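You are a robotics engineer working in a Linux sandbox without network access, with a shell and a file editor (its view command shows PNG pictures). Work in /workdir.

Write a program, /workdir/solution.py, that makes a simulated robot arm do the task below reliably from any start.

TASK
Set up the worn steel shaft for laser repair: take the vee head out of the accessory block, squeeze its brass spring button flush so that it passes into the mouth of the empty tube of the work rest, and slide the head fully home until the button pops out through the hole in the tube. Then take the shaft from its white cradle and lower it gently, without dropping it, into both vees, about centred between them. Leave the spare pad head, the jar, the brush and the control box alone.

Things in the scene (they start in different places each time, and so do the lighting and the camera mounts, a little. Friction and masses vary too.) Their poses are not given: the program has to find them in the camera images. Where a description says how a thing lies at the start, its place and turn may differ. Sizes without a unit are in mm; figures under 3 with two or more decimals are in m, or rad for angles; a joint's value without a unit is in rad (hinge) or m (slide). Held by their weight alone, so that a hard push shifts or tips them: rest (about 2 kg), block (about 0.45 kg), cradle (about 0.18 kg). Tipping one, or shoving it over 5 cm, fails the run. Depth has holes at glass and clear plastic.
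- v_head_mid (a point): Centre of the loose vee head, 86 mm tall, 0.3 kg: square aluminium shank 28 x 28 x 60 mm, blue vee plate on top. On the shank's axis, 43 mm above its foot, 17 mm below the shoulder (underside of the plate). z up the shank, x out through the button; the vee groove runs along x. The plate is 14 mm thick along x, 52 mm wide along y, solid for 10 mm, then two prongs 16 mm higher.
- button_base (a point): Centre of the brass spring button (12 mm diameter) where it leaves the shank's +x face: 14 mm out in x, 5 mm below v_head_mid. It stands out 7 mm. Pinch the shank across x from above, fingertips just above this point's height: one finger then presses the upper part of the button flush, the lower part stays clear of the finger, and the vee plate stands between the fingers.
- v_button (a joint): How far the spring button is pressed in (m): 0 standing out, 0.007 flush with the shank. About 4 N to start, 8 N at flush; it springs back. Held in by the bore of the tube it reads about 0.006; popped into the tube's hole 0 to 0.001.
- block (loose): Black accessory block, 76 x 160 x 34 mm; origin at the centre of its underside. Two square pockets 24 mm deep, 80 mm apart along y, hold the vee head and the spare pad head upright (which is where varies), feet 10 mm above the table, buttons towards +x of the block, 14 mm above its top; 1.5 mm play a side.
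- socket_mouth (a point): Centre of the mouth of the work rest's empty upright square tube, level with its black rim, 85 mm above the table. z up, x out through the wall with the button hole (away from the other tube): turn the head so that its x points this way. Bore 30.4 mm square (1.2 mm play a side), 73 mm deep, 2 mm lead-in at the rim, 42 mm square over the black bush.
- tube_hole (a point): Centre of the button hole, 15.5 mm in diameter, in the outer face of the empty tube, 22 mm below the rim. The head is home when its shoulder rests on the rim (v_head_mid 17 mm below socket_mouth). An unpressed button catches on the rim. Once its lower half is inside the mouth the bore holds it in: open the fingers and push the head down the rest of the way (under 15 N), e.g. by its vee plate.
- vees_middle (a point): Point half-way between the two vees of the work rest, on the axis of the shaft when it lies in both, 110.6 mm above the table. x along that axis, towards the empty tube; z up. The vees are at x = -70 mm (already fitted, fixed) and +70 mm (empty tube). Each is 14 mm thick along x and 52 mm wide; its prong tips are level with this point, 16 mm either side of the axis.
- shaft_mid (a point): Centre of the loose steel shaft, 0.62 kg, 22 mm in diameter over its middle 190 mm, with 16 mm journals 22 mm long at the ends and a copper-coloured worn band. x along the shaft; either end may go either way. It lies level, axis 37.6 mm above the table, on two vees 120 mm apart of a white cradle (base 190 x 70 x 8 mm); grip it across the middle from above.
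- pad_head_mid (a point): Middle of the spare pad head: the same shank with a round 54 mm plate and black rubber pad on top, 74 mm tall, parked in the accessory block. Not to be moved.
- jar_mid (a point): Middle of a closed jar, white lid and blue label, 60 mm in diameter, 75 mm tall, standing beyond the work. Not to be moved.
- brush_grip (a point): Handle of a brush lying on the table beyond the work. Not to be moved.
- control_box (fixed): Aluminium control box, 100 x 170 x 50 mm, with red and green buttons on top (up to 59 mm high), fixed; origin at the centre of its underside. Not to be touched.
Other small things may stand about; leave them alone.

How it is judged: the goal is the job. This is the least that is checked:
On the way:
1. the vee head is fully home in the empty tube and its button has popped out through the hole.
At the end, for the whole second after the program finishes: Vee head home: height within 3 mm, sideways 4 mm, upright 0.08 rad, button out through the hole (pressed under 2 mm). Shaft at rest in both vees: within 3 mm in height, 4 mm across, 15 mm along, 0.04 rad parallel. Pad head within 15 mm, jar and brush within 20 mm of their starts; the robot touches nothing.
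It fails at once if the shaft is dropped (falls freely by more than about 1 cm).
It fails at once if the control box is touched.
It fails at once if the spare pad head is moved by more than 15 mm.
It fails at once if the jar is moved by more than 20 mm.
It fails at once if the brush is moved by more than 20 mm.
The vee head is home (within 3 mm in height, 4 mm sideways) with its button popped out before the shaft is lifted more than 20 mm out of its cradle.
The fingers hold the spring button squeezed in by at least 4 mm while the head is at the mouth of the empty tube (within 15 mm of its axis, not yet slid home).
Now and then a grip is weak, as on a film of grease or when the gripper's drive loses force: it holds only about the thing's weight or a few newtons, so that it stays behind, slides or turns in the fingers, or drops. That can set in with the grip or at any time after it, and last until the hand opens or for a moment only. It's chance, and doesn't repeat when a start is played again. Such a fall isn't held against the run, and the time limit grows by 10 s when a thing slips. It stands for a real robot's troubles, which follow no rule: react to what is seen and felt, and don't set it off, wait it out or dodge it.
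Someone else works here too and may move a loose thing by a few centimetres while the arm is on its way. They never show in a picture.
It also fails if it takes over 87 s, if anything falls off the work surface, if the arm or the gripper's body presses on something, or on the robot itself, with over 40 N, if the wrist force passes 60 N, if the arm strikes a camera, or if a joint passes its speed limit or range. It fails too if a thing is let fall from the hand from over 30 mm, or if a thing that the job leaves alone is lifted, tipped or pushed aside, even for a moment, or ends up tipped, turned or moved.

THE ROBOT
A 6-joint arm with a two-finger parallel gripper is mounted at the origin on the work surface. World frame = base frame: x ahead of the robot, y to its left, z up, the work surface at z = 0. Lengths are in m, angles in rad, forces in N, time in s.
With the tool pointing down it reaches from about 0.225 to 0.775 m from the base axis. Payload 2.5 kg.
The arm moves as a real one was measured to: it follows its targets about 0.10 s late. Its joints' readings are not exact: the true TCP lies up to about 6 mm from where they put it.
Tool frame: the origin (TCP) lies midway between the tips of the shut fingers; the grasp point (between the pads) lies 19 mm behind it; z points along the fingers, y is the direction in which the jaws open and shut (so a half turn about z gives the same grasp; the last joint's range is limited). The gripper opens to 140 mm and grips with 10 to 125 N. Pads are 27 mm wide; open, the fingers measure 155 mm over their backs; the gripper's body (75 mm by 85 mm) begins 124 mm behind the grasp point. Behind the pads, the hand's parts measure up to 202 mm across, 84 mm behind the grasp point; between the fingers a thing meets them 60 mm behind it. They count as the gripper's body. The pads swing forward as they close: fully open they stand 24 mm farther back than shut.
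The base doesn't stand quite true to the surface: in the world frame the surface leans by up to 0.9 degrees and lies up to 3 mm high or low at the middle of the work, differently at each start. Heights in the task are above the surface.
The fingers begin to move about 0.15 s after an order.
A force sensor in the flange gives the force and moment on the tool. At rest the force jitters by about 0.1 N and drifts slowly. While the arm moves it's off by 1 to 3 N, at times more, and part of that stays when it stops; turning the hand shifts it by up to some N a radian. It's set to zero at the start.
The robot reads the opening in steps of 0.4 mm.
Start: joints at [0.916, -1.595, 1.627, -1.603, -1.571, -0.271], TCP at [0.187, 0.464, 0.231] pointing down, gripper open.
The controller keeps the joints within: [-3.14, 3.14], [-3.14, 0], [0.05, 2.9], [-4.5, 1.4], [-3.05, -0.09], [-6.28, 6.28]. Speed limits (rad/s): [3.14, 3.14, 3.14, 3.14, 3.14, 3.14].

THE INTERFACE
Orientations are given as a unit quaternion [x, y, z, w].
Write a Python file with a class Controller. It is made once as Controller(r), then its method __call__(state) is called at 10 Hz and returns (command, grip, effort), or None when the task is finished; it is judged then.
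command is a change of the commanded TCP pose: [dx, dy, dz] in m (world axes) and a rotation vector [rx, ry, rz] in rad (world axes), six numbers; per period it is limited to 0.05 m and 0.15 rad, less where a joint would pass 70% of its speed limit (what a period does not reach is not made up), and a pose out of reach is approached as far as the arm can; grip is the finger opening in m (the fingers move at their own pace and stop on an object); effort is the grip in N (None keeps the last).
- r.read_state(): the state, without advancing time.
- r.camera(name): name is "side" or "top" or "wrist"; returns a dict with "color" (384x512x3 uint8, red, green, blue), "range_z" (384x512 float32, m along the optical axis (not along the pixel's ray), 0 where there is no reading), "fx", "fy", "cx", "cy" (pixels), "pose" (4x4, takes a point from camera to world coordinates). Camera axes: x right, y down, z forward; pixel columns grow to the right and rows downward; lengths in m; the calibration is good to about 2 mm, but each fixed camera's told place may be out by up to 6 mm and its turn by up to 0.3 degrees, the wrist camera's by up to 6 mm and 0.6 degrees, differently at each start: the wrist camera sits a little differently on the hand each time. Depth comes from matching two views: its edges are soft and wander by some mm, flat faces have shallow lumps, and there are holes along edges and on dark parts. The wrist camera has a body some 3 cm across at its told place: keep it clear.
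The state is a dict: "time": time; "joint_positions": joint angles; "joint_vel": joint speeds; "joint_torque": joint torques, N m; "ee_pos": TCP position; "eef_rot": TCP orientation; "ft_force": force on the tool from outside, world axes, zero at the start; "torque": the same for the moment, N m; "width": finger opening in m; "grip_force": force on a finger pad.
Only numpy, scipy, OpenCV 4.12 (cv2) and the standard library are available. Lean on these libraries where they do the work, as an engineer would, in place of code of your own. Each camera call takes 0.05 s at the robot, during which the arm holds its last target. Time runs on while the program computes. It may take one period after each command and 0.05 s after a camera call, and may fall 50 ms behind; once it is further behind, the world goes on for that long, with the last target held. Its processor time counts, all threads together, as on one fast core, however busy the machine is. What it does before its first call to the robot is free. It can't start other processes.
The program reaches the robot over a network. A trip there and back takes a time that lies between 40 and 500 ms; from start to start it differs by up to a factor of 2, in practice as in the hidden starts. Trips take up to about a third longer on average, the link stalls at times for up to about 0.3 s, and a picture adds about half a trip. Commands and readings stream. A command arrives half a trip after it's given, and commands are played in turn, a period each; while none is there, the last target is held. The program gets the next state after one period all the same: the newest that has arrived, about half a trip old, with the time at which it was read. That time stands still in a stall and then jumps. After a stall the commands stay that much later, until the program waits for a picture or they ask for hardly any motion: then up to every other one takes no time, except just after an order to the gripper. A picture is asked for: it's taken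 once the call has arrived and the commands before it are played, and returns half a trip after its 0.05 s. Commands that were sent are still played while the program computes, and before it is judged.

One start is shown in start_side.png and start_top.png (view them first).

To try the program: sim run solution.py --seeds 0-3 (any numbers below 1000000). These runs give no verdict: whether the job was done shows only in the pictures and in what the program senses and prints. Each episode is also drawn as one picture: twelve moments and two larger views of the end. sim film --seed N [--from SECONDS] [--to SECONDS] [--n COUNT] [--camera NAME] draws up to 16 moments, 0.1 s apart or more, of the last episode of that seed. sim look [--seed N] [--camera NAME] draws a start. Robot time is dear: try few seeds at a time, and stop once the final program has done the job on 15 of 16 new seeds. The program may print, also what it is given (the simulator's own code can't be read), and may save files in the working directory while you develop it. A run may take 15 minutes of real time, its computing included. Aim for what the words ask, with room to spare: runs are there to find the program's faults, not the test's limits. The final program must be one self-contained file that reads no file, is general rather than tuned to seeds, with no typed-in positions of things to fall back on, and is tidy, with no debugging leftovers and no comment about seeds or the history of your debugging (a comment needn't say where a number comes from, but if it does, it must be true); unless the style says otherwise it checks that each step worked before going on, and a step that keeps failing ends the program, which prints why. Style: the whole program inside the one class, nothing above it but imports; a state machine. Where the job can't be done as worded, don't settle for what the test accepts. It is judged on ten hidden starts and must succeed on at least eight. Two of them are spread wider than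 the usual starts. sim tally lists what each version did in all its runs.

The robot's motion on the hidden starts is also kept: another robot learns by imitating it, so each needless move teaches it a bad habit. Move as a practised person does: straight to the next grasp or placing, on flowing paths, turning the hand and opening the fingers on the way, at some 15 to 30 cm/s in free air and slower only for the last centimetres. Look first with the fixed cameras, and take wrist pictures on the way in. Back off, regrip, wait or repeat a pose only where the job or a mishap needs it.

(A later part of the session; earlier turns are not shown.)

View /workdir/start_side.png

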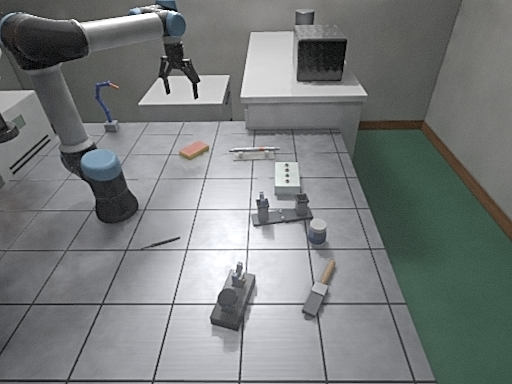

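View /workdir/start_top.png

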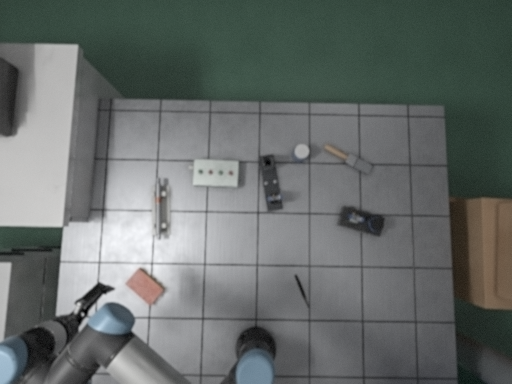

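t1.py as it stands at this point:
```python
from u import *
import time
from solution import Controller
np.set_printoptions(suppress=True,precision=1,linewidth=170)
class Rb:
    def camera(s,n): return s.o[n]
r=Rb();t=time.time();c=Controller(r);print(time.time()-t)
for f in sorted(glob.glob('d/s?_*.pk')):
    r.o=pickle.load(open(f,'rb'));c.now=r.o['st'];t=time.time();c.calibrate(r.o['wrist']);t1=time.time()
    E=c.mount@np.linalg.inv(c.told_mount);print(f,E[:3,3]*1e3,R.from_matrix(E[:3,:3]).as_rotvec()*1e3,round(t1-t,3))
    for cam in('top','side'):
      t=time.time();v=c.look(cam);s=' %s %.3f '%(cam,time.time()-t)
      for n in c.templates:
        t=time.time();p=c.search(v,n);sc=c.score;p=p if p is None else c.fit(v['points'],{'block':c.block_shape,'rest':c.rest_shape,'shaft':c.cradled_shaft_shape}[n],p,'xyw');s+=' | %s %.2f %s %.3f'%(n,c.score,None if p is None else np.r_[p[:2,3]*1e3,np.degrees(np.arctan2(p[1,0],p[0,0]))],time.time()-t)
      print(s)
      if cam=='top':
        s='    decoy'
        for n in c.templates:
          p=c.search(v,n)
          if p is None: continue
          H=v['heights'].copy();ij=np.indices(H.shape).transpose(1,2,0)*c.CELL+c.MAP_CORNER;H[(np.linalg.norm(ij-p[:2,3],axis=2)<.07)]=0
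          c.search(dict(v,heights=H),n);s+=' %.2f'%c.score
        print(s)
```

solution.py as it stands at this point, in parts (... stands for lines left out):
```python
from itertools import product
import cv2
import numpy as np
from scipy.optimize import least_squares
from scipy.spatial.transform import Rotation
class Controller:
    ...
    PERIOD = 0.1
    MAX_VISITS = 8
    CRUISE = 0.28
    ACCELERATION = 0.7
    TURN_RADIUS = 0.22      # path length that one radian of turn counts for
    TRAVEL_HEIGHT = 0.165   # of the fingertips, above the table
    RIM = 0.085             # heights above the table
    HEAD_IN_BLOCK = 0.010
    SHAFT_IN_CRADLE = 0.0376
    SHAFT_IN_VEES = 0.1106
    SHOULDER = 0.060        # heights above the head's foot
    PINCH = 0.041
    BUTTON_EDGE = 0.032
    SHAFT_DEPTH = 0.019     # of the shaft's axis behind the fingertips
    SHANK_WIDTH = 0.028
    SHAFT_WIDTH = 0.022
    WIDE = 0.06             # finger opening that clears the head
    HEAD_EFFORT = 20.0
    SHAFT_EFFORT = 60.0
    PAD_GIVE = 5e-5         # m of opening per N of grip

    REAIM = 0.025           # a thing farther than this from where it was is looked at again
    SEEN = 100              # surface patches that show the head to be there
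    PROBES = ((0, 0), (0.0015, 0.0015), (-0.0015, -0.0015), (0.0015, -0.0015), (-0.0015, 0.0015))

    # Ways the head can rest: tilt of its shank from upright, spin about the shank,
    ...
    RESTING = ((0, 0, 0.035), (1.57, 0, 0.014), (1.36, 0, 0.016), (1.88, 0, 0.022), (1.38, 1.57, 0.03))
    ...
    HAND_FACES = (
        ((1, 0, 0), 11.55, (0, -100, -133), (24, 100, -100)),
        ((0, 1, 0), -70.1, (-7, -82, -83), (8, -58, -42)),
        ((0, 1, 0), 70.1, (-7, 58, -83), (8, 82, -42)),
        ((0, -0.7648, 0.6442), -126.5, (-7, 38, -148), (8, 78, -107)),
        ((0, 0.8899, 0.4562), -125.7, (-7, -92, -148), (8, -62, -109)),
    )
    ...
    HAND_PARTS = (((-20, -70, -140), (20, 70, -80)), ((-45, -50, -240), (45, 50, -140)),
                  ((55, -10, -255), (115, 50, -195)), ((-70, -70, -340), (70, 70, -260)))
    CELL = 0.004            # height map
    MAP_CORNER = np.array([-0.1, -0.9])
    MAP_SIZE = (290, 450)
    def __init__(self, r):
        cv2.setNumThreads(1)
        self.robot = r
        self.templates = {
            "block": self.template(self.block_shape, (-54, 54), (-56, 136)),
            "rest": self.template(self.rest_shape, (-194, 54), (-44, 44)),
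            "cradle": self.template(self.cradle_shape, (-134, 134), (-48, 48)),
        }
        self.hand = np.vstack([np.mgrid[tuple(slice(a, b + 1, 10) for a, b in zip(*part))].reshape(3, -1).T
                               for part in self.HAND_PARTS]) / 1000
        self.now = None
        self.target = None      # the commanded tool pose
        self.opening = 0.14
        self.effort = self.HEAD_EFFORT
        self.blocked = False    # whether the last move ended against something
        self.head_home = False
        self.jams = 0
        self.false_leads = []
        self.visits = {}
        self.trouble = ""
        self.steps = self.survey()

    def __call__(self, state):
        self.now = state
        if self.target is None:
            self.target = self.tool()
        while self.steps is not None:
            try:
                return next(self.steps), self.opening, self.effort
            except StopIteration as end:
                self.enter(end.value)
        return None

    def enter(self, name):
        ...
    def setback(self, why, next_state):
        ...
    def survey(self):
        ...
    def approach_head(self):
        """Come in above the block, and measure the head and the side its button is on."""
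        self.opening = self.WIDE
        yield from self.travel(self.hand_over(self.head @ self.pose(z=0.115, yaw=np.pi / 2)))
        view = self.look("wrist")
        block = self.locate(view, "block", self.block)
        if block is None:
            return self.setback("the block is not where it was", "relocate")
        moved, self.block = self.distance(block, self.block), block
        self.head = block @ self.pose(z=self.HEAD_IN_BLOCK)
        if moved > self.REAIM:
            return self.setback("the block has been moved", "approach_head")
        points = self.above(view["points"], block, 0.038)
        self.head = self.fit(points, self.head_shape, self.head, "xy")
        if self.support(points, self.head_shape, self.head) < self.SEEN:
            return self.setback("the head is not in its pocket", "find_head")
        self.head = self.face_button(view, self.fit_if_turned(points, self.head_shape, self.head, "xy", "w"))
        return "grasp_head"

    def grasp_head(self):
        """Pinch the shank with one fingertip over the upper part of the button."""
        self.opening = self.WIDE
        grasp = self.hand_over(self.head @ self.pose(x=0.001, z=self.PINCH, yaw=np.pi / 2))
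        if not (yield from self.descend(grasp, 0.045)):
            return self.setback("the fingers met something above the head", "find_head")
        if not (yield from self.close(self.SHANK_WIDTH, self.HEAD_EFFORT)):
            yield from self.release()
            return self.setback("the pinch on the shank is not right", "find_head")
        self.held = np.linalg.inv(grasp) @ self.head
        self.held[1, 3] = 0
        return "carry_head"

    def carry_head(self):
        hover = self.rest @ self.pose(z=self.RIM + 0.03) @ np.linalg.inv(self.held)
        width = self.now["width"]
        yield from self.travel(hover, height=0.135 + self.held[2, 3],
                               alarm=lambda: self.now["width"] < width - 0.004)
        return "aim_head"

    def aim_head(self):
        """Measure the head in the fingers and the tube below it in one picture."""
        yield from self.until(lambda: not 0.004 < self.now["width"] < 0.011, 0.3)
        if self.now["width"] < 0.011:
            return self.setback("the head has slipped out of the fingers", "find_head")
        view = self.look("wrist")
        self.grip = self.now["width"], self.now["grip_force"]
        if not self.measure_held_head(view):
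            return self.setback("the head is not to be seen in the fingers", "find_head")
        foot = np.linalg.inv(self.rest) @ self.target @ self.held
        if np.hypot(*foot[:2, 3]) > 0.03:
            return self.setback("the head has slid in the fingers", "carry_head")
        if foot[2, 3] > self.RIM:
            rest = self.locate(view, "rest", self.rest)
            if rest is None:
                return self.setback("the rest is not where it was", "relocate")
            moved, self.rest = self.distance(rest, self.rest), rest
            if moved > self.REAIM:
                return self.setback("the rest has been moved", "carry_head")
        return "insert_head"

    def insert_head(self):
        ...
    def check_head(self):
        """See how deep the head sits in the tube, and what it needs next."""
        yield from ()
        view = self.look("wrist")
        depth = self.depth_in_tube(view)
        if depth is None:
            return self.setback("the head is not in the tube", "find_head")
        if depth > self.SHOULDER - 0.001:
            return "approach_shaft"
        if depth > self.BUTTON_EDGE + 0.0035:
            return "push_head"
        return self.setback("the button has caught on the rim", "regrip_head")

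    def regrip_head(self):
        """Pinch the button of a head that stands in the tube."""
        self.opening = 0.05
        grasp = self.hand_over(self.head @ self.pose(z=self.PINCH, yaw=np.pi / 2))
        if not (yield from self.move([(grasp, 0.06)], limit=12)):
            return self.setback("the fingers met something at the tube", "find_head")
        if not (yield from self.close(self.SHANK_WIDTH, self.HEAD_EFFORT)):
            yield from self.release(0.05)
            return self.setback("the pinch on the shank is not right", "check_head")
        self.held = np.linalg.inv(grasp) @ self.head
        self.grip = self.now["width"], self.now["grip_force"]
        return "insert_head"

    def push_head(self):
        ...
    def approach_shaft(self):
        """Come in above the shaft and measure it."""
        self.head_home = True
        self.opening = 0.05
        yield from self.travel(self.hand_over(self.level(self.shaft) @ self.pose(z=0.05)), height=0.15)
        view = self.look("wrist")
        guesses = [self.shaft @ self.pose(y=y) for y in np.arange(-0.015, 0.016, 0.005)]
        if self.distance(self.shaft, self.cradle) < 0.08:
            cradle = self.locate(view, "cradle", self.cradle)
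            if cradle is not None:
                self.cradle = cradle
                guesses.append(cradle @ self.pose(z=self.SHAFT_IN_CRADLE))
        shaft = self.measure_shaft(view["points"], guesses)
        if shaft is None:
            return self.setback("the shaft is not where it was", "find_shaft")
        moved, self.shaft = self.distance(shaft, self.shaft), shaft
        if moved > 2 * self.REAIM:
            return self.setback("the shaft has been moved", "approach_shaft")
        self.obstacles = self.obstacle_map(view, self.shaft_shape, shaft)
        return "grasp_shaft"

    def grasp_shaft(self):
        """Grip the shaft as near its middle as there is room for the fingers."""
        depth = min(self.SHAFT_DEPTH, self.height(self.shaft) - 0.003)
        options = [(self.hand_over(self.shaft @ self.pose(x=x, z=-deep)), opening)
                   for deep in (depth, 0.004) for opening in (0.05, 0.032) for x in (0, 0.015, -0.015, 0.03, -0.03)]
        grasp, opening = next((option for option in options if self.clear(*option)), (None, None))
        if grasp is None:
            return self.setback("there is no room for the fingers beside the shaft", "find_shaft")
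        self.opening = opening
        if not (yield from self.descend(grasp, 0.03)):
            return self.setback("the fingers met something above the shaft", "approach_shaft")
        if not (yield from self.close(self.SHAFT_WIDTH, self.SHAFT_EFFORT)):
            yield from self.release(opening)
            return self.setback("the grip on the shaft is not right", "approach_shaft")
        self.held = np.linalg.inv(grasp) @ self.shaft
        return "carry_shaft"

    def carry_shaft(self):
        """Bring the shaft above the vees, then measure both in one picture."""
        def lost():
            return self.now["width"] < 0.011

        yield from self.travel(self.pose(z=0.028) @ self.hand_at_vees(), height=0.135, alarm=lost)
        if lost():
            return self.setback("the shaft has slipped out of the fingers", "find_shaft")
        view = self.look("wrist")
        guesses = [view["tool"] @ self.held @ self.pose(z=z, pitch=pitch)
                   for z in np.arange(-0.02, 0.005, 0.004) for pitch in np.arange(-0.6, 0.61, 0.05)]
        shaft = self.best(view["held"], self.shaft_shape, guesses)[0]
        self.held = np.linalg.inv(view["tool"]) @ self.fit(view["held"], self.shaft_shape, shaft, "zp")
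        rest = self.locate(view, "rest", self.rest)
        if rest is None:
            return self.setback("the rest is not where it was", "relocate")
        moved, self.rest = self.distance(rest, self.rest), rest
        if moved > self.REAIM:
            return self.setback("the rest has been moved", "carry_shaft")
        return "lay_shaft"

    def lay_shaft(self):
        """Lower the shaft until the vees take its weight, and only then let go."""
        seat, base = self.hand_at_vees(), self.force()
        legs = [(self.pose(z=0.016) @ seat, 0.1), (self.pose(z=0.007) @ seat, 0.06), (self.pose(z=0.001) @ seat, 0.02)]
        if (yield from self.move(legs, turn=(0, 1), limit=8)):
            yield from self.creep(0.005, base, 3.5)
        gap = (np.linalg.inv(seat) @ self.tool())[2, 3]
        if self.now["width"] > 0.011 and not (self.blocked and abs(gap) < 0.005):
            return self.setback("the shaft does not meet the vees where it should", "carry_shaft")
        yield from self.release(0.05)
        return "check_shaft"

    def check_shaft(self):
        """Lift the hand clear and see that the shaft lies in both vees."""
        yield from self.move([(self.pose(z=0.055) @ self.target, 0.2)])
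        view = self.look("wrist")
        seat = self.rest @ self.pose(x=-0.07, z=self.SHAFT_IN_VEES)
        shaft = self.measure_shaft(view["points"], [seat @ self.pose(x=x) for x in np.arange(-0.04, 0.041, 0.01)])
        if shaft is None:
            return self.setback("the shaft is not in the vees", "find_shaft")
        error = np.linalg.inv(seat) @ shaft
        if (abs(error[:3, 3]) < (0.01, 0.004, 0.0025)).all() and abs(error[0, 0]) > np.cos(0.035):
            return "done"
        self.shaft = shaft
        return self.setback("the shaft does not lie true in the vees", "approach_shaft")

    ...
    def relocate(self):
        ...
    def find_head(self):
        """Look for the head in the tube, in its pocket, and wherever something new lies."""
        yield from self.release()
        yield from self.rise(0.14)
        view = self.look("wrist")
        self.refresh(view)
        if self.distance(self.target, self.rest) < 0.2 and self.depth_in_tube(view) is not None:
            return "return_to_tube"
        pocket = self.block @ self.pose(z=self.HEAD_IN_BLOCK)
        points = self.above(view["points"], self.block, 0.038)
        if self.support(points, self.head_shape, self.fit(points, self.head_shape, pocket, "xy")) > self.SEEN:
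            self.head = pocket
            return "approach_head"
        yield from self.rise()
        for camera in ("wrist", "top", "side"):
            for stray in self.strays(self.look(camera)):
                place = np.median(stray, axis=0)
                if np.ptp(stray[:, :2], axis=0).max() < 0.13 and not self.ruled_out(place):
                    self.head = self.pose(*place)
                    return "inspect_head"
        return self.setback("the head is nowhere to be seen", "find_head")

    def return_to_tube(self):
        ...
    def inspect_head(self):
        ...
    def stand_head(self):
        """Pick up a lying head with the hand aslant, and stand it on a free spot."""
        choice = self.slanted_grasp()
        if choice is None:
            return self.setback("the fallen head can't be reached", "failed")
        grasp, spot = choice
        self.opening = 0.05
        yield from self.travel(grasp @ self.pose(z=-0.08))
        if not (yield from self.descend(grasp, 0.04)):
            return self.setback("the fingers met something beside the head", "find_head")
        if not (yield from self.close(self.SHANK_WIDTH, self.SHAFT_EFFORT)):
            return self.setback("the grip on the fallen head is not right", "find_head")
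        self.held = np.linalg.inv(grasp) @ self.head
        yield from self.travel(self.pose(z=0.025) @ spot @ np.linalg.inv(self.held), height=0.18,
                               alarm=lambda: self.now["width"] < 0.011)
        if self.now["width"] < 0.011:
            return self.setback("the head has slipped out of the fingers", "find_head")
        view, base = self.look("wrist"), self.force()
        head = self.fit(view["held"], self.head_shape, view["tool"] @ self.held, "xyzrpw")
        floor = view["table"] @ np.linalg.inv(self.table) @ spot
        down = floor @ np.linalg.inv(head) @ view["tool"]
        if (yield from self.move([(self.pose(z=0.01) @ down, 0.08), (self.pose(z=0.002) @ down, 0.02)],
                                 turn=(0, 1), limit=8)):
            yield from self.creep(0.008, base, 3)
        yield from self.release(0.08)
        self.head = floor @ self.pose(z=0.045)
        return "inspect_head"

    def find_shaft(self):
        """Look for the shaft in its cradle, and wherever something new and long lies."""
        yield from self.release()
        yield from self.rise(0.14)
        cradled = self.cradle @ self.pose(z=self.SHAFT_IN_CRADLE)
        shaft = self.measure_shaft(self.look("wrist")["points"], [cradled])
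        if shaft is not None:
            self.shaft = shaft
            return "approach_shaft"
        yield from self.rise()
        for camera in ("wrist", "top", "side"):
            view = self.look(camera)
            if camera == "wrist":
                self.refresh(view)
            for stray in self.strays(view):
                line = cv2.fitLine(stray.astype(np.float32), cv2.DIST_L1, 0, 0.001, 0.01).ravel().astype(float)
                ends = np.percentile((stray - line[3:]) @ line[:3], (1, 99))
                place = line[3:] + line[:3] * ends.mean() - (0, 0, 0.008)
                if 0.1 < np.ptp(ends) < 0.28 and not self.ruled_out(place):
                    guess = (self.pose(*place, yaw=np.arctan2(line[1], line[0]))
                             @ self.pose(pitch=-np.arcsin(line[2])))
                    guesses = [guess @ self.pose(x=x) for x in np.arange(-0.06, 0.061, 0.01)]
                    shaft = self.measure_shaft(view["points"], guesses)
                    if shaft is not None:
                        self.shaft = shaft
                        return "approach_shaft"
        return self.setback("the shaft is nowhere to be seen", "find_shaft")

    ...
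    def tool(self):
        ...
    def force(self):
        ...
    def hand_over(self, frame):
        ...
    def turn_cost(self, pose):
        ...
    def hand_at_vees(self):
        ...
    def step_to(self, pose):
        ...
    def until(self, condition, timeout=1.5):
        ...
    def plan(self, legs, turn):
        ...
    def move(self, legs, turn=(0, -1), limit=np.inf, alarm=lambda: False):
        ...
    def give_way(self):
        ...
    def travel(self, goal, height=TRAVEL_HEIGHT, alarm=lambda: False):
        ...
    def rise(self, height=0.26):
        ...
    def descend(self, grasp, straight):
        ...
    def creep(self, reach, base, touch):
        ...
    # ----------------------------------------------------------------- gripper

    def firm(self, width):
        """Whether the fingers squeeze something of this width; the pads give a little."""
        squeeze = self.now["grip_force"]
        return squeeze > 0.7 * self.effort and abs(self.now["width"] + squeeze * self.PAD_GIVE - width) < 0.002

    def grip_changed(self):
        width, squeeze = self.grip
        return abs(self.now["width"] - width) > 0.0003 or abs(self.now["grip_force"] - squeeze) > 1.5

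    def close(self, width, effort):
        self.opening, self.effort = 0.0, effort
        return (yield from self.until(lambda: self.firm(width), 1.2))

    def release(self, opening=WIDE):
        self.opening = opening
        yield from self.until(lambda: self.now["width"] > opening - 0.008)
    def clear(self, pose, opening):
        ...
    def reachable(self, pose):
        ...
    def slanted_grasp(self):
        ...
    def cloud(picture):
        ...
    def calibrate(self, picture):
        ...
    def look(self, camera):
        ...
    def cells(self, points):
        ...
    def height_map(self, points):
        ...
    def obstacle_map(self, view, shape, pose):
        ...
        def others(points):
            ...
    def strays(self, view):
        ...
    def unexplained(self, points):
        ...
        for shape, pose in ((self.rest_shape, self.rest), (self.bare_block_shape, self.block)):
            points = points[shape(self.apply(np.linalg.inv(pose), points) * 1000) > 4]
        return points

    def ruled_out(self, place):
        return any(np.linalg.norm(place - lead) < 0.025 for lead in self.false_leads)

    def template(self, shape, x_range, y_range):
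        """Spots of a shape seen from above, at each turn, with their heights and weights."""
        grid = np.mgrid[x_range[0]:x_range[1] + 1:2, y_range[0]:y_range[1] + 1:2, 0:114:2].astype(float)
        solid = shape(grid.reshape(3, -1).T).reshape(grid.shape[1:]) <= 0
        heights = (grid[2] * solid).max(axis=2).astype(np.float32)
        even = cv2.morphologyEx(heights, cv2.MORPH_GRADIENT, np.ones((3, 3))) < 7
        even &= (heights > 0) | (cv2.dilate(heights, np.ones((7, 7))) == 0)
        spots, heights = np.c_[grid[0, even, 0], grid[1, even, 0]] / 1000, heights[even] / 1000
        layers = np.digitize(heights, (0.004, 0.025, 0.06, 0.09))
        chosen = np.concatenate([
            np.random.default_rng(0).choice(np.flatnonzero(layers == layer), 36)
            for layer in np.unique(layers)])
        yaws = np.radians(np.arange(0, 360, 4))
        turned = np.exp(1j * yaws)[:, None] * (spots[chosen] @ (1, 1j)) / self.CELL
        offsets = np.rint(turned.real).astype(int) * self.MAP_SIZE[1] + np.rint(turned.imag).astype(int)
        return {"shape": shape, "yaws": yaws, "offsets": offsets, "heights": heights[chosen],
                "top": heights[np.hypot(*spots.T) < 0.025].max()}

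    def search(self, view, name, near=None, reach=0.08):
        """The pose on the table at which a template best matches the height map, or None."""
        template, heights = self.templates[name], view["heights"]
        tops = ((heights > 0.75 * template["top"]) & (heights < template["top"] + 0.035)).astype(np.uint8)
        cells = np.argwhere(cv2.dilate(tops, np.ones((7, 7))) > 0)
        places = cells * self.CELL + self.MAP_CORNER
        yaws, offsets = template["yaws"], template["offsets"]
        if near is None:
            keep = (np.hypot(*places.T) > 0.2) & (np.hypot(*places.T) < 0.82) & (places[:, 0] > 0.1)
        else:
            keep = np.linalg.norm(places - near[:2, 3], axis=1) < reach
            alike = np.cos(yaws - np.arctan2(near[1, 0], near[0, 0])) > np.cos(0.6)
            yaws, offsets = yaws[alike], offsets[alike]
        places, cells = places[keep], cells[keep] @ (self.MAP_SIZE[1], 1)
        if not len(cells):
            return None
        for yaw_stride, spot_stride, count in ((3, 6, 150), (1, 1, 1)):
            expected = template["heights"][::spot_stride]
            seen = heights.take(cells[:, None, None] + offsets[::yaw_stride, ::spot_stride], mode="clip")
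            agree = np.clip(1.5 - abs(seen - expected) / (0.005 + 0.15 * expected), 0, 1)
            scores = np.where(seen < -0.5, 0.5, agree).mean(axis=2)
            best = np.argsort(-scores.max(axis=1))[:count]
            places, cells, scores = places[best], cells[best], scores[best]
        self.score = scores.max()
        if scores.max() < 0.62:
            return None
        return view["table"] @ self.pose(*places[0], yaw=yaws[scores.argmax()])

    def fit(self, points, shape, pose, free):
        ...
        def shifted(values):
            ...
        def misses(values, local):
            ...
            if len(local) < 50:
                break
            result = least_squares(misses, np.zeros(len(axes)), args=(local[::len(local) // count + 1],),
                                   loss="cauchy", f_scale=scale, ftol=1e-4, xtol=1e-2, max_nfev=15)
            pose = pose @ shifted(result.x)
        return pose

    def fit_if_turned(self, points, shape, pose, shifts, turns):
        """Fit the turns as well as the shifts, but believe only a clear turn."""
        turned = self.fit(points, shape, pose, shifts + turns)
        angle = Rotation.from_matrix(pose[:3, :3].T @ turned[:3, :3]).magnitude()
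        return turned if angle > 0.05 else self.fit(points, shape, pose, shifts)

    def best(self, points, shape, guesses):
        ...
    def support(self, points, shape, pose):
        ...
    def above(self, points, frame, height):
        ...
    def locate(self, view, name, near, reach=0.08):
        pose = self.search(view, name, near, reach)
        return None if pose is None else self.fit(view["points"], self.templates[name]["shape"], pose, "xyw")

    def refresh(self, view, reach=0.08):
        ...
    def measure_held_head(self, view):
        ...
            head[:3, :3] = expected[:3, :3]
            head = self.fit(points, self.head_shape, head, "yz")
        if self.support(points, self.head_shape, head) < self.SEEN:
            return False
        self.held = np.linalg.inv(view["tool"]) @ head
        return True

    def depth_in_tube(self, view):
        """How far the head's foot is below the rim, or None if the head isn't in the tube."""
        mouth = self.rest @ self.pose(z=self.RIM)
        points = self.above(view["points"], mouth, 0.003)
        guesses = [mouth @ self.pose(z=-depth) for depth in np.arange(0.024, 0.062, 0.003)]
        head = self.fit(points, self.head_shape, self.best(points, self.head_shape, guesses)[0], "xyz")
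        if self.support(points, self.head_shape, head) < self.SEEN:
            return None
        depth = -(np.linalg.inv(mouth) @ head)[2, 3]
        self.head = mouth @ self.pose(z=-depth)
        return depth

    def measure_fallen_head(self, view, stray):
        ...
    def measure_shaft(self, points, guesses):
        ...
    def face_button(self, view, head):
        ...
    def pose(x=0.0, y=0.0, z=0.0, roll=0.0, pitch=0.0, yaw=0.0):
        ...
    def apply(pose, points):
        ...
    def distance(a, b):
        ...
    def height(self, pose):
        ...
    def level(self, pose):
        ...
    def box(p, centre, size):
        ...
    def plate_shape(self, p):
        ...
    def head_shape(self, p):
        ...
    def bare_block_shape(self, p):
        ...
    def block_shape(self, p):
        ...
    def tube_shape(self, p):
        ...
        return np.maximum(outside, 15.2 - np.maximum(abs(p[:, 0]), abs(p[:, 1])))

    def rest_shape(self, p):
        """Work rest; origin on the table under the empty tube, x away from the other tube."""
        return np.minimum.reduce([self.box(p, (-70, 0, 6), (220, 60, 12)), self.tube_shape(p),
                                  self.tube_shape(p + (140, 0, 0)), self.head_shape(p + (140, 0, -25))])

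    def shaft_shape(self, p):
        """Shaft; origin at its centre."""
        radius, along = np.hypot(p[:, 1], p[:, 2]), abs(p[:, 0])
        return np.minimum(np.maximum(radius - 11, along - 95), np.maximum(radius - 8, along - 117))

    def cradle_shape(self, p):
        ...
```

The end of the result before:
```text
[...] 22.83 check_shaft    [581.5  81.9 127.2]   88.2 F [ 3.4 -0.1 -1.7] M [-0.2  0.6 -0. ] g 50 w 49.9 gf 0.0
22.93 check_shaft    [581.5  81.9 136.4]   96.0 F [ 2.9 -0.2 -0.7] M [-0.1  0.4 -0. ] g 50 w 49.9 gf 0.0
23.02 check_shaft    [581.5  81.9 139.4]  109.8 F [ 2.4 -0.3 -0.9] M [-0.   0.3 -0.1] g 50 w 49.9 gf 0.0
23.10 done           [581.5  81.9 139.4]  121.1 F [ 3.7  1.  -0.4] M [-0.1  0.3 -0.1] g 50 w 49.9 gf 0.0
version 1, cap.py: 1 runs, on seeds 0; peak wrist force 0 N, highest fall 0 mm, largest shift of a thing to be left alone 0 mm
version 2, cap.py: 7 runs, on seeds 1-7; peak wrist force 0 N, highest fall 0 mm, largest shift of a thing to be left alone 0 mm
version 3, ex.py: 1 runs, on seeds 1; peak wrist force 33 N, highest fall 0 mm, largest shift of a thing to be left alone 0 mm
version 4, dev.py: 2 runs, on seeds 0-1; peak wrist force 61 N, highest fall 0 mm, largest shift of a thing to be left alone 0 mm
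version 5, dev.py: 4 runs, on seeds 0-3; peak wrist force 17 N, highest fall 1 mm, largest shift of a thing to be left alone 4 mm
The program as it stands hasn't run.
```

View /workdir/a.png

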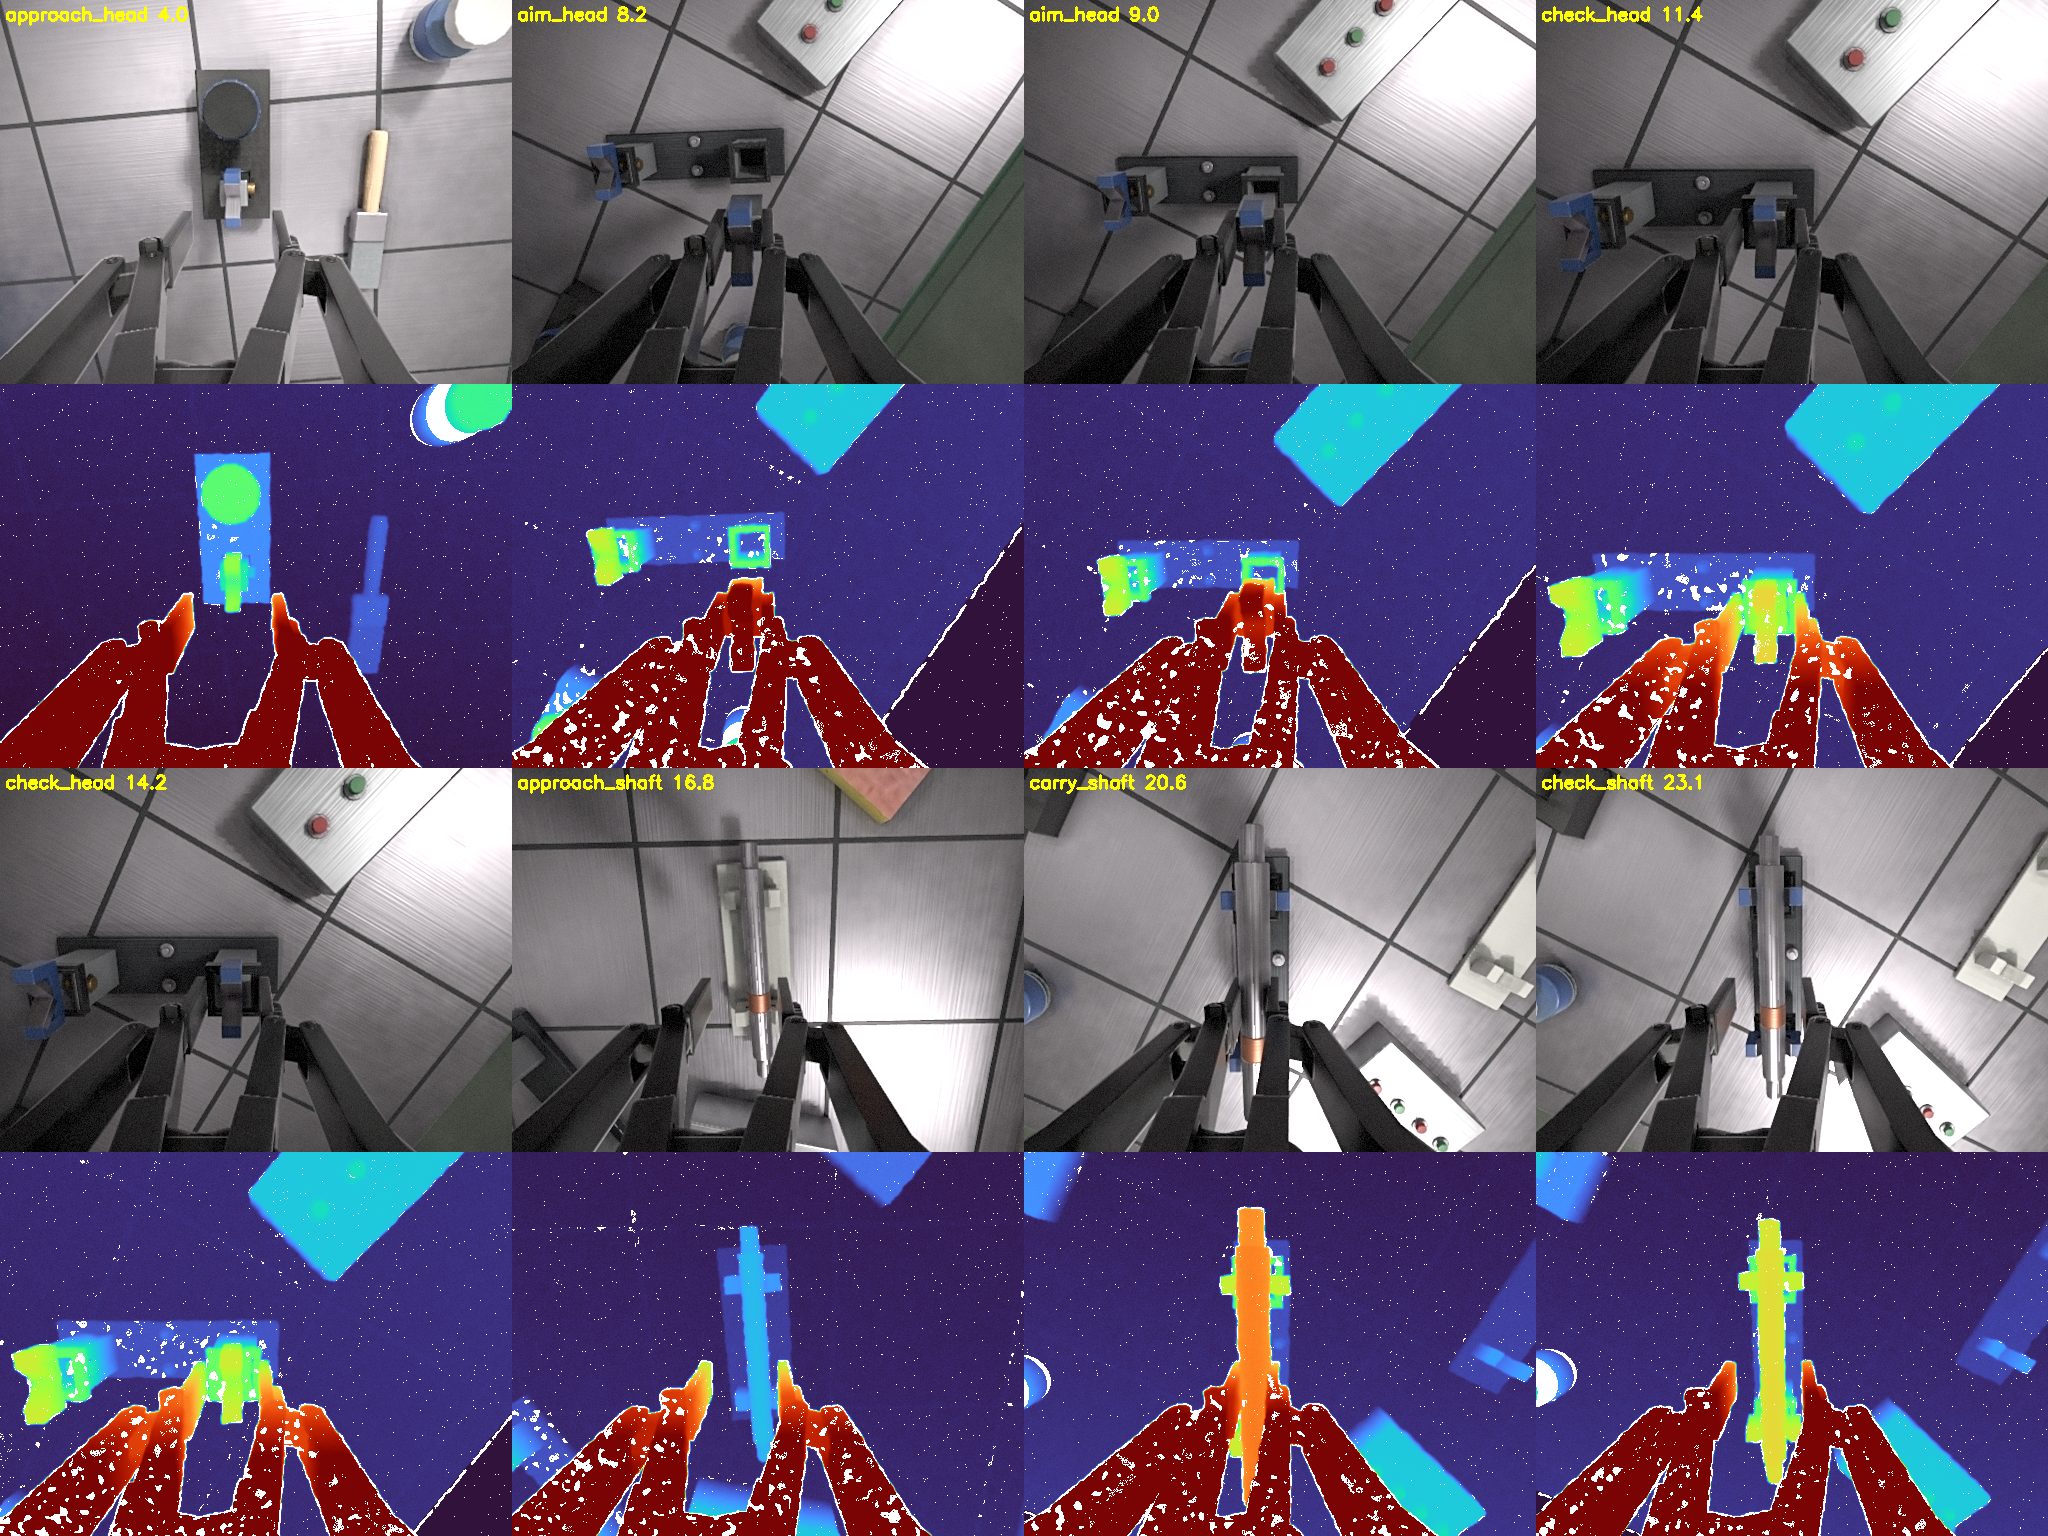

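```bash
cd /workdir; python3 - <<'E'
s=open('solution.py').read()
def rep(a,b,n=1):
    global s
    assert s.count(a)>=1,a
    s=s.replace(a,b)
def sub(start,end,new):
    global s
    a=s.index(start);b=s.index(end,a);s=s[:a]+new+s[b:]
rep('''self.template(self.block_shape, (-54, 54), (-56, 136))''','''self.template(self.bare_block_shape, (-54, 54), (-56, 136), self.block_shape)''')
rep('''self.template(self.rest_shape, (-194, 54), (-44, 44))''','''self.template(self.rest_shape, (-194, 54), (-44, 44), self.fitted_rest_shape)''')
rep('''self.template(self.cradle_shape, (-134, 134), (-48, 48))''','''self.template(self.cradle_shape, (-134, 134), (-48, 48), self.cradle_shape)''')
sub('    def template(','        spots, heights = np.c_','''    def template(self, bare, x_range, y_range, full):
        """Spots on and around a thing, at each turn, and their heights.

        Only spots that look the same with and without the vee head in it are used.
        """
        grid = np.mgrid[x_range[0]:x_range[1] + 1:2, y_range[0]:y_range[1] + 1:2, 0:114:2].astype(float)
        heights, with_head = ((grid[2] * (shape(grid.reshape(3, -1).T).reshape(grid.shape[1:]) <= 0))
                              .max(axis=2).astype(np.float32) for shape in (bare, full))
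        even = (heights == with_head) & (cv2.morphologyEx(with_head, cv2.MORPH_GRADIENT, np.ones((3, 3))) < 7)
        even &= (heights > 0) | (cv2.dilate(heights, np.ones((7, 7))) == 0)
''')
rep('{"shape": shape, "yaws"','{"yaws"')
rep('tops, np.ones((7, 7))','tops, np.ones((9, 9))')
rep('''    def shaft_shape(''','''    def fitted_rest_shape(self, p):
        return np.minimum(self.rest_shape(p), self.head_shape(p - (0, 0, 25)))

    def shaft_shape(''')
rep('''        pose = self.search(view, name, near, reach)
        return None if pose is None else self.fit(view["points"], self.templates[name]["shape"], pose, "xyw")''','''        """The exact pose of the block, the rest or the cradle within reach of a known one, or None."""
        shape = {"block": self.block_shape, "cradle": self.cradle_shape,
                 "rest": self.fitted_rest_shape if self.head_home else self.rest_shape}[name]
        pose = self.search(view, name, near, reach)
        return None if pose is None else self.fit(view["points"], shape, pose, "xyw")''')
sub('    def fit_if_turned(','    def best(','')
rep('self.fit_if_turned(points, self.head_shape, self.head, "xy", "w")','self.head')
rep('self.pose(x=0.001, z=self.PINCH','self.pose(z=self.PINCH')
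rep('''        self.held = np.linalg.inv(grasp) @ self.head
        self.held[1, 3] = 0
''','''        self.held = np.linalg.inv(grasp) @ self.head
''')
rep('''    HEAD_EFFORT = 20.0
    SHAFT_EFFORT = 60.0
''','''    EFFORT = 22.0           # ample for the button and the shaft, yet slips before a jam does harm
''')
rep(', self.HEAD_EFFORT)',')');rep(', self.SHAFT_EFFORT)',')');rep('        self.effort = self.HEAD_EFFORT\n','')
rep('''    def close(self, width, effort):
        self.opening, self.effort = 0.0, effort''','''    def close(self, width):
        self.opening = 0.0''');rep('self.effort','self.EFFORT')
rep('''        yield from self.travel(hover, height=0.135 + self.held[2, 3],
                               alarm=lambda: self.now["width"] < width - 0.004)
''','''        if not (yield from self.travel(hover, height=0.135 + self.held[2, 3],
                                       alarm=lambda: self.now["width"] < width - 0.004)):
            yield from self.until(lambda: self.distance(self.tool(), self.target) < 0.002, 0.6)
''')
rep('''        yield from self.until(lambda: not 0.004 < self.now["width"] < 0.011, 0.3)
        if self.now["width"] < 0.011:
''','''        yield from ()
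        if self.empty():
''')
rep('''        if np.hypot(*foot[:2, 3]) > 0.03:
''','''        if np.hypot(*foot[:2, 3]) > 0.03:
            if foot[2, 3] < 0.03:
                return self.setback("the head has stayed behind", "find_head")
''')
rep('alarm=lambda: self.now["width"] < 0.011','alarm=self.empty');rep('if self.now["width"] < 0.011:','if self.empty():')
rep('''    def grip_changed(''','''    def empty(self):
        return self.now["width"] < 0.011

    def grip_changed(''')
sub('    def carry_shaft(','    def check_shaft(','''    def carry_shaft(self):
        """Bring the shaft to just short of the vees, where it doesn't hide them, and measure both."""
        hover = self.pose(z=0.03) @ self.hand_at_vees()
        aside = self.rest[:3, 1] @ (self.target - hover)[:3, 3]
        hover[:3, 3] += np.copysign(0.045, aside) * self.rest[:3, 1]
        yield from self.travel(hover, height=self.height(hover) + 0.012, alarm=self.empty)
        view = self.look("wrist")
        if self.empty() or not self.measure_held_shaft(view):
            return self.setback("the shaft has slipped out of the fingers", "find_shaft")
        rest = self.locate(view, "rest", self.rest)
        if rest is None:
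            return self.setback("the rest is not where it was", "relocate")
        moved, self.rest = self.distance(rest, self.rest), rest
        if moved > 2 * self.REAIM:
            return self.setback("the rest has been moved", "carry_shaft")
        return "lay_shaft"

    def lay_shaft(self):
        """Lower the shaft until the vees take its weight, and only then let go."""
        seat, base = self.hand_at_vees(), self.force()
        profile = ((0.024, 0.15), (0.016, 0.08), (0.006, 0.05), (0.001, 0.02))
        if (yield from self.move([(self.pose(z=z) @ seat, speed) for z, speed in profile], turn=(0, 2), limit=9)):
            yield from self.creep(0.005, base, 3.5)
        if not (self.empty() or (self.blocked and self.distance(self.tool(), seat) < 0.005)):
            if (self.measure_held_shaft(self.look("wrist"))
                    and self.distance(self.target, self.hand_at_vees()) > 0.004):
                yield from self.move([(self.pose(z=0.03) @ self.target, 0.1)])
                return self.setback("the shaft does not meet the vees where it should", "carry_shaft")
        yield from self.release(0.05)
        return "check_shaft"

''')
rep('''    def depth_in_tube(''','''    def measure_held_shaft(self, view):
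        """Update where the shaft sits in the fingers; it can sink and swivel between the pads."""
        guesses = [view["tool"] @ self.held @ self.pose(z=z, pitch=pitch)
                   for z in np.arange(-0.02, 0.005, 0.004) for pitch in np.arange(-0.6, 0.61, 0.05)]
        shaft = self.fit(view["held"], self.shaft_shape, self.best(view["held"], self.shaft_shape, guesses)[0], "zp")
        if self.support(view["held"], self.shaft_shape, shaft) < self.SEEN:
            return False
        self.held = np.linalg.inv(view["tool"]) @ shaft
        return True

    def depth_in_tube(''')
rep('''        yield from self.move([(self.pose(z=0.055) @ self.target, 0.2)])
''','''        yield from self.rise(0.145)
''')
rep('''        cradled = self.cradle @ self.pose(z=self.SHAFT_IN_CRADLE)
        shaft = self.measure_shaft(self.look("wrist")["points"], [cradled])
        if shaft is not None:
            self.shaft = shaft
            return "approach_shaft"
''','''        points = self.look("wrist")["points"]
        if self.measure_shaft(points, [self.rest @ self.pose(x=-0.07, z=self.SHAFT_IN_VEES)]) is not None:
            return "check_shaft"
        shaft = self.measure_shaft(points, [self.cradle @ self.pose(z=self.SHAFT_IN_CRADLE)])
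        if shaft is not None:
            self.shaft = shaft
            return "approach_shaft"
''')
rep('''        yield from self.release()
        yield from self.rise(0.14)
        view''','''        yield from self.release()
        yield from self.rise(0.125)
        view''')
open('solution.py','w').write(s)
s=open('t1.py').read().replace("'shaft':c.cradled_shaft_shape","'cradle':c.cradle_shape").replace("('top','side')","('top',)").replace("<.07)]=0","<.1)]=0");open('t1.py','w').write(s)
E
OMP_NUM_THREADS=1 python3 t1.py
cat > stage.py <<'E'


Dev=Controller
class Controller(Dev):
    MODE=@MODE@
    staged=False
    def grasp_head(s):
        if s.MODE in('high','blind') and not s.staged:
            s.staged=True;s.PINCH=0.047
            o=yield from super().grasp_head()
            if s.MODE=='high': del s.PINCH
            return o
        return (yield from super().grasp_head())
    def check_head(s):
        s.__dict__.pop('PINCH',None);return (yield from super().check_head())
    def midway(s):
        h=cv2.distanceTransform((cv2.medianBlur(s.scenery,3)<.009).astype('u1'),cv2.DIST_L2,5)*s.CELL
        P=np.argwhere(h>0.1)*s.CELL+s.MAP_CORNER;P=P[(np.hypot(*P.T)>.36)&(P[:,0]>.3)]
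        return P[np.linalg.norm(P-(s.target[:2,3]+s.rest[:2,3])/2,axis=1).argmin()]
    def carry_head(s):
        if isinstance(s.MODE,tuple) and not s.staged:
            s.staged=True;p=s.midway();yaw=np.arctan2(s.head[1,0],s.head[0,0])
            spot=s.table@s.pose(*p,0.012,yaw=yaw)@s.pose(roll=s.MODE[0],pitch=s.MODE[1])
            yield from s.travel(spot@np.linalg.inv(s.held),height=.18,alarm=s.empty)
            yield from s.until(lambda:False,.4)
            yield from s.release(.13);yield from s.until(lambda:False,.6)
            return 'find_head'
        return (yield from super().carry_head())
    def carry_shaft(s):
        if s.MODE!='high' and not getattr(s,'st2',0):
            s.st2=1;p=s.midway();yaw=np.arctan2(s.target[1,0],s.target[0,0])+.5
            yield from s.travel(s.hand_over(s.table@s.pose(*p,0.002,yaw=yaw)),height=.14,alarm=s.empty)
            yield from s.until(lambda:False,.4)
            return 'find_shaft'
        return (yield from super().carry_shaft())
E
cat > st.sh <<'E'
(cat solution.py devtail.py; sed "s/@MODE@/$2/" stage.py) > st$1.py; sim run st$1.py --seeds $1-$1 > o$1.txt 2>&1
E
sh st.sh 4 "'high'"; sh st.sh 5 "'blind'"; sh st.sh 6 "(0.6,0)";  cat o4.txt o5.txt o6.txt | grep -v "fit "
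```

```text
0.5846271514892578
d/s0_885.pk [ 4.  -2.   1.8] [-6.9  1.1  4.1] 0.033
 top 0.047  | block 0.91 [ 469.7 -209.9 -139.6] 0.149 | rest 0.76 [570.3 -45.9   6. ] 0.089 | cradle 0.86 [ 395.4  328.4 -174.4] 0.083
    decoy 0.55 0.52 0.64
d/s1_1038.pk [ 1.1 -0.2  2.6] [-6.7  5.5  0.9] 0.03
 top 0.051  | block 0.84 [ 529.9 -289.5   -4.7] 0.116 | rest 0.79 [656.2  90.7  30.1] 0.087 | cradle 0.84 [415.8 315.1   1.5] 0.089
    decoy 0.54 0.53 0.63
d/s2_1040.pk [ 0.5 -0.7 -4.5] [0.7 6.4 6.4] 0.033
 top 0.045  | block 0.89 [ 502.6 -290.5  152.4] 0.118 | rest 0.77 [604.2 -17.1   8.6] 0.087 | cradle 0.81 [449.6 348.5 176. ] 0.099
    decoy 0.56 0.54 0.60
d/s3_1043.pk [ 6.  -1.6 -1. ] [ 3.4  5.1 -3.3] 0.032
 top 0.043  | block 0.86 [ 513.8 -281.5  166.2] 0.106 | rest 0.81 [ 648.8 -103.6   10.1] 0.073 | cradle 0.88 [414.3 219.  148.9] 0.082
    decoy 0.64 0.54 0.61
d/s4_1044.pk [3.3 4.  0.9] [-7.4  1.9  4. ] 0.027
 top 0.044  | block 0.83 [ 500.9 -413.4   13.4] 0.093 | rest 0.78 [526.9 187.1  42.3] 0.077 | cradle 0.83 [451.8 302.1  23.9] 0.073
    decoy 0.54 0.53 0.61
d/s5_1547.pk [-3.7 -2.5 -2.6] [ 4.3 -0.7 -3.3] 0.047
 top 0.048  | block 0.89 [369.2 206.5  -2.3] 0.105 | rest 0.80 [627.4 162.7  17.1] 0.096 | cradle 0.84 [ 515.2 -289.5   21.3] 0.092
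    decoy 0.57 0.53 0.62
d/s6_1553.pk [2.  0.8 1.4] [1.5 8.7 7.1] 0.033
 top 0.052  | block 0.91 [ 470.8 -185.6 -143.4] 0.132 | rest 0.80 [697.9 -35.6  14.3] 0.093 | cradle 0.83 [ 450.5  408.7 -177.9] 0.091
    decoy 0.57 0.58 0.64
d/s7_1550.pk [ 1.9 -2.3  4.3] [-2.5  7.5  3.6] 0.03
 top 0.046  | block 0.87 [ 391.1  277.8 -168.5] 0.116 | rest 0.76 [570.5  85.4  20.1] 0.091 | cradle 0.85 [ 430.2 -335.5   19.4] 0.094
    decoy 0.54 0.54 0.62
seed 4: ran (23.17 s, 0.11 s of it while the program computed)
  peaks (forces smoothed over 0.04 s; joint_speed as a share of its limit): {'wrist_N': 8.11, 'joint_speed': 0.26}
  printed:
    d/r10374529.pk
    0.0 -> approach_head w 139.9 gf 0
        search block 0.93 [ -3.3 -10.9  -3.9]
        support 348
        button [np.int64(0), np.int64(186)] -26
    3.9 -> grasp_head w 60.1 gf 0
    5.8 -> carry_head w 26.8 gf 23
    7.8 -> aim_head w 26.8 gf 23
        support 330
        tips [-0.   0.7 46.7] -0.0
        search rest 0.87 [ 4.5  3.5 -4. ]
    7.8 -> insert_head w 26.8 gf 23
    10.1 -> check_head w 40.1 gf 0
        support 379
        depth 0.03366390407915234
    10.1 s: the button has caught on the rim
    10.1 -> regrip_head w 40.1 gf 0
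    11.2 -> insert_head w 26.8 gf 27
    12.0 -> check_head w 39.7 gf 0
        support 223
        depth 0.059415882415610834
    12.0 -> approach_shaft w 39.7 gf 0
        search cradle 0.89 [-4.1 -0.3 -3.9]
    15.0 -> grasp_shaft w 49.9 gf 0
    16.7 -> carry_shaft w 20.8 gf 24
        support 677
        search rest 0.81 [ 1.2  1.9 -0.6]
    18.8 -> lay_shaft w 20.8 gf 23
        creep True tip over rest floor [-70.3   0.4  91.5]
    20.9 -> check_shaft w 43.1 gf 0
    21.5 -> done w 49.9 gf 0
    Done: the head is home and the shaft lies in both vees.
seed 4 drawn, picture: /workdir/pics/film_16_4.png
1 run
seed 5: ran (29.41 s, 0.13 s of it while the program computed)
  peaks (forces smoothed over 0.04 s; joint_speed as a share of its limit): {'wrist_N': 40.03, 'joint_speed': 0.35}
  printed:
    d/r12851993.pk
    0.0 -> approach_head w 139.9 gf 0
        search block 0.93 [-8.   0.  -0.6]
        support 318
        button [np.int64(238), np.int64(0)] 0
    2.4 -> grasp_head w 60.1 gf 0
    4.0 -> carry_head w 26.8 gf 23
    5.9 -> aim_head w 26.8 gf 22
        support 309
        tips [ 0.  -0.1 47.4] 0.0
        search rest 0.86 [-3.9  1.2 -0.9]
    5.9 -> insert_head w 26.8 gf 22
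    8.5 -> check_head w 39.7 gf 0
        support 373
        depth 0.03434911339926178
    8.5 s: the button has caught on the rim
    8.5 -> regrip_head w 39.7 gf 0
    9.5 -> insert_head w 26.8 gf 26
    10.3 -> check_head w 34.8 gf 0
        support 226
        depth 0.06022071503133504
    10.3 -> approach_shaft w 34.8 gf 0
        search cradle 0.95 [-3.7  1.7 -0.8]
    13.6 -> grasp_shaft w 49.9 gf 0
    15.1 -> carry_shaft w 20.8 gf 24
    17.7 -> find_shaft w 20.4 gf 24
        search block 0.72 [-4.3  0.8  4.5]
        search rest 0.89 [-2.8  6.8  1.2]
    20.3 -> approach_shaft w 60.1 gf 0
    21.7 -> grasp_shaft w 49.9 gf 0
    23.1 -> carry_shaft w 20.4 gf 24
        support 650
        search rest 0.65 [-1.3  9.9 -1.2]
    24.8 -> lay_shaft w 20.4 gf 23
        creep True tip over rest floor [-70.2  -0.3 102.1]
    27.1 -> check_shaft w 49.1 gf 0
    27.8 -> done w 49.9 gf 0
    Done: the head is home and the shaft lies in both vees.
seed 5 drawn, picture: /workdir/pics/film_17_5.png
1 run
seed 6: stopped at 40.93 s: the force at the wrist passed 60 N (40.93 s, 0.57 s of it while the program computed)
  peaks (forces smoothed over 0.04 s; joint_speed as a share of its limit): {'wrist_N': 60.14, 'joint_speed': 0.36}
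  printed:
    d/r3918948.pk
    0.0 -> approach_head w 139.9 gf 0
        search block 0.93 [-4.8 -3.1 -7.5]
        support 318
        button [np.int64(0), np.int64(197)] 12
    2.2 -> grasp_head w 60.1 gf 0
    4.0 -> carry_head w 26.8 gf 25
    7.8 -> find_head w 130.0 gf 0
        search block 0.93 [ 8.7 -1.2  1.2]
        search rest 0.71 [ 2.8  7.5 -8.8]
        support 0
        depth None
        support 0
    10.2 -> inspect_head w 60.1 gf 0
        support 324
        support 179
        support 256
        support 235
        support 310
        support 324
        button [np.int64(0), np.int64(7)] 13
    11.3 -> grasp_head w 110.0 gf 0
    13.5 -> carry_head w 28.4 gf 22
    14.4 -> aim_head w 0.0 gf 0
    14.4 s: the head has slipped out of the fingers
    14.4 -> find_head w 0.0 gf 0
        search block 0.93 [6.9 0.8 0.1]
        search rest 0.67 [ 0.  -3.6 -0.1]
        support 0
        depth None
        support 0
    16.9 -> inspect_head w 60.1 gf 0
        support 318
        support 178
        support 232
        support 215
        support 298
        support 318
        button [np.int64(0), np.int64(19)] 14
    18.0 -> grasp_head w 110.0 gf 0
    20.1 -> carry_head w 26.8 gf 25
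    21.2 -> aim_head w 0.0 gf 0
    21.2 s: the head has slipped out of the fingers
    21.2 -> find_head w 0.0 gf 0
        search block 0.9 [ 5.8 -2.8  0. ]
        search rest 0.66 [1.7 3.  0. ]
        support 0
        depth None
        support 0
    23.5 -> inspect_head w 60.1 gf 0
        support 328
        support 186
        support 244
        support 245
        support 308
        support 328
        button [np.int64(7), np.int64(0)] 23
    24.6 -> grasp_head w 110.0 gf 0
    26.7 -> carry_head w 27.6 gf 24
    28.1 -> aim_head w 27.6 gf 23
        support 341
        tips [ 0.   1.1 41.5] 0.0
        search rest 0.87 [ 1.5 -0.2  0.3]
    28.1 -> insert_head w 27.6 gf 23
    30.6 -> check_head w 32.9 gf 5
        support 320
        depth 0.03175188650869453
    30.6 s: the button has caught on the rim
    30.6 -> regrip_head w 32.9 gf 5
    31.4 -> insert_head w 26.8 gf 25
    32.2 -> check_head w 38.2 gf 0
        support 334
        depth 0.031743143079611624
    32.2 s: the button has caught on the rim
    32.2 -> regrip_head w 38.2 gf 0
    32.9 -> insert_head w 26.8 gf 25
    33.6 -> check_head w 36.7 gf 0
        support 336
        depth 0.03180146388333986
    33.6 s: the button has caught on the rim
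    33.6 -> regrip_head w 36.7 gf 0
    34.3 -> insert_head w 26.8 gf 25
    35.1 -> check_head w 40.1 gf 0
        support 347
        depth 0.03175749848170658
    35.1 s: the button has caught on the rim
    35.1 -> regrip_head w 40.1 gf 0
    35.8 -> insert_head w 26.8 gf 25
    36.7 -> check_head w 40.1 gf 0
        support 348
        depth 0.031745952827782524
    36.7 s: the button has caught on the rim
    36.7 -> regrip_head w 40.1 gf 0
    37.6 -> insert_head w 26.8 gf 25
    38.3 -> check_head w 36.7 gf 0
        support 334
        depth 0.031743677636543725
    38.3 s: the button has caught on the rim
    38.3 -> regrip_head w 36.7 gf 0
    39.0 -> insert_head w 26.8 gf 25
    39.8 -> check_head w 34.8 gf 4
        support 339
        depth 0.03174736766976115
    39.8 s: the button has caught on the rim
    39.8 -> regrip_head w 34.8 gf 4
    40.5 -> insert_head w 26.8 gf 25
seed 6 drawn, picture: /workdir/pics/film_18_6.png
1 run
```

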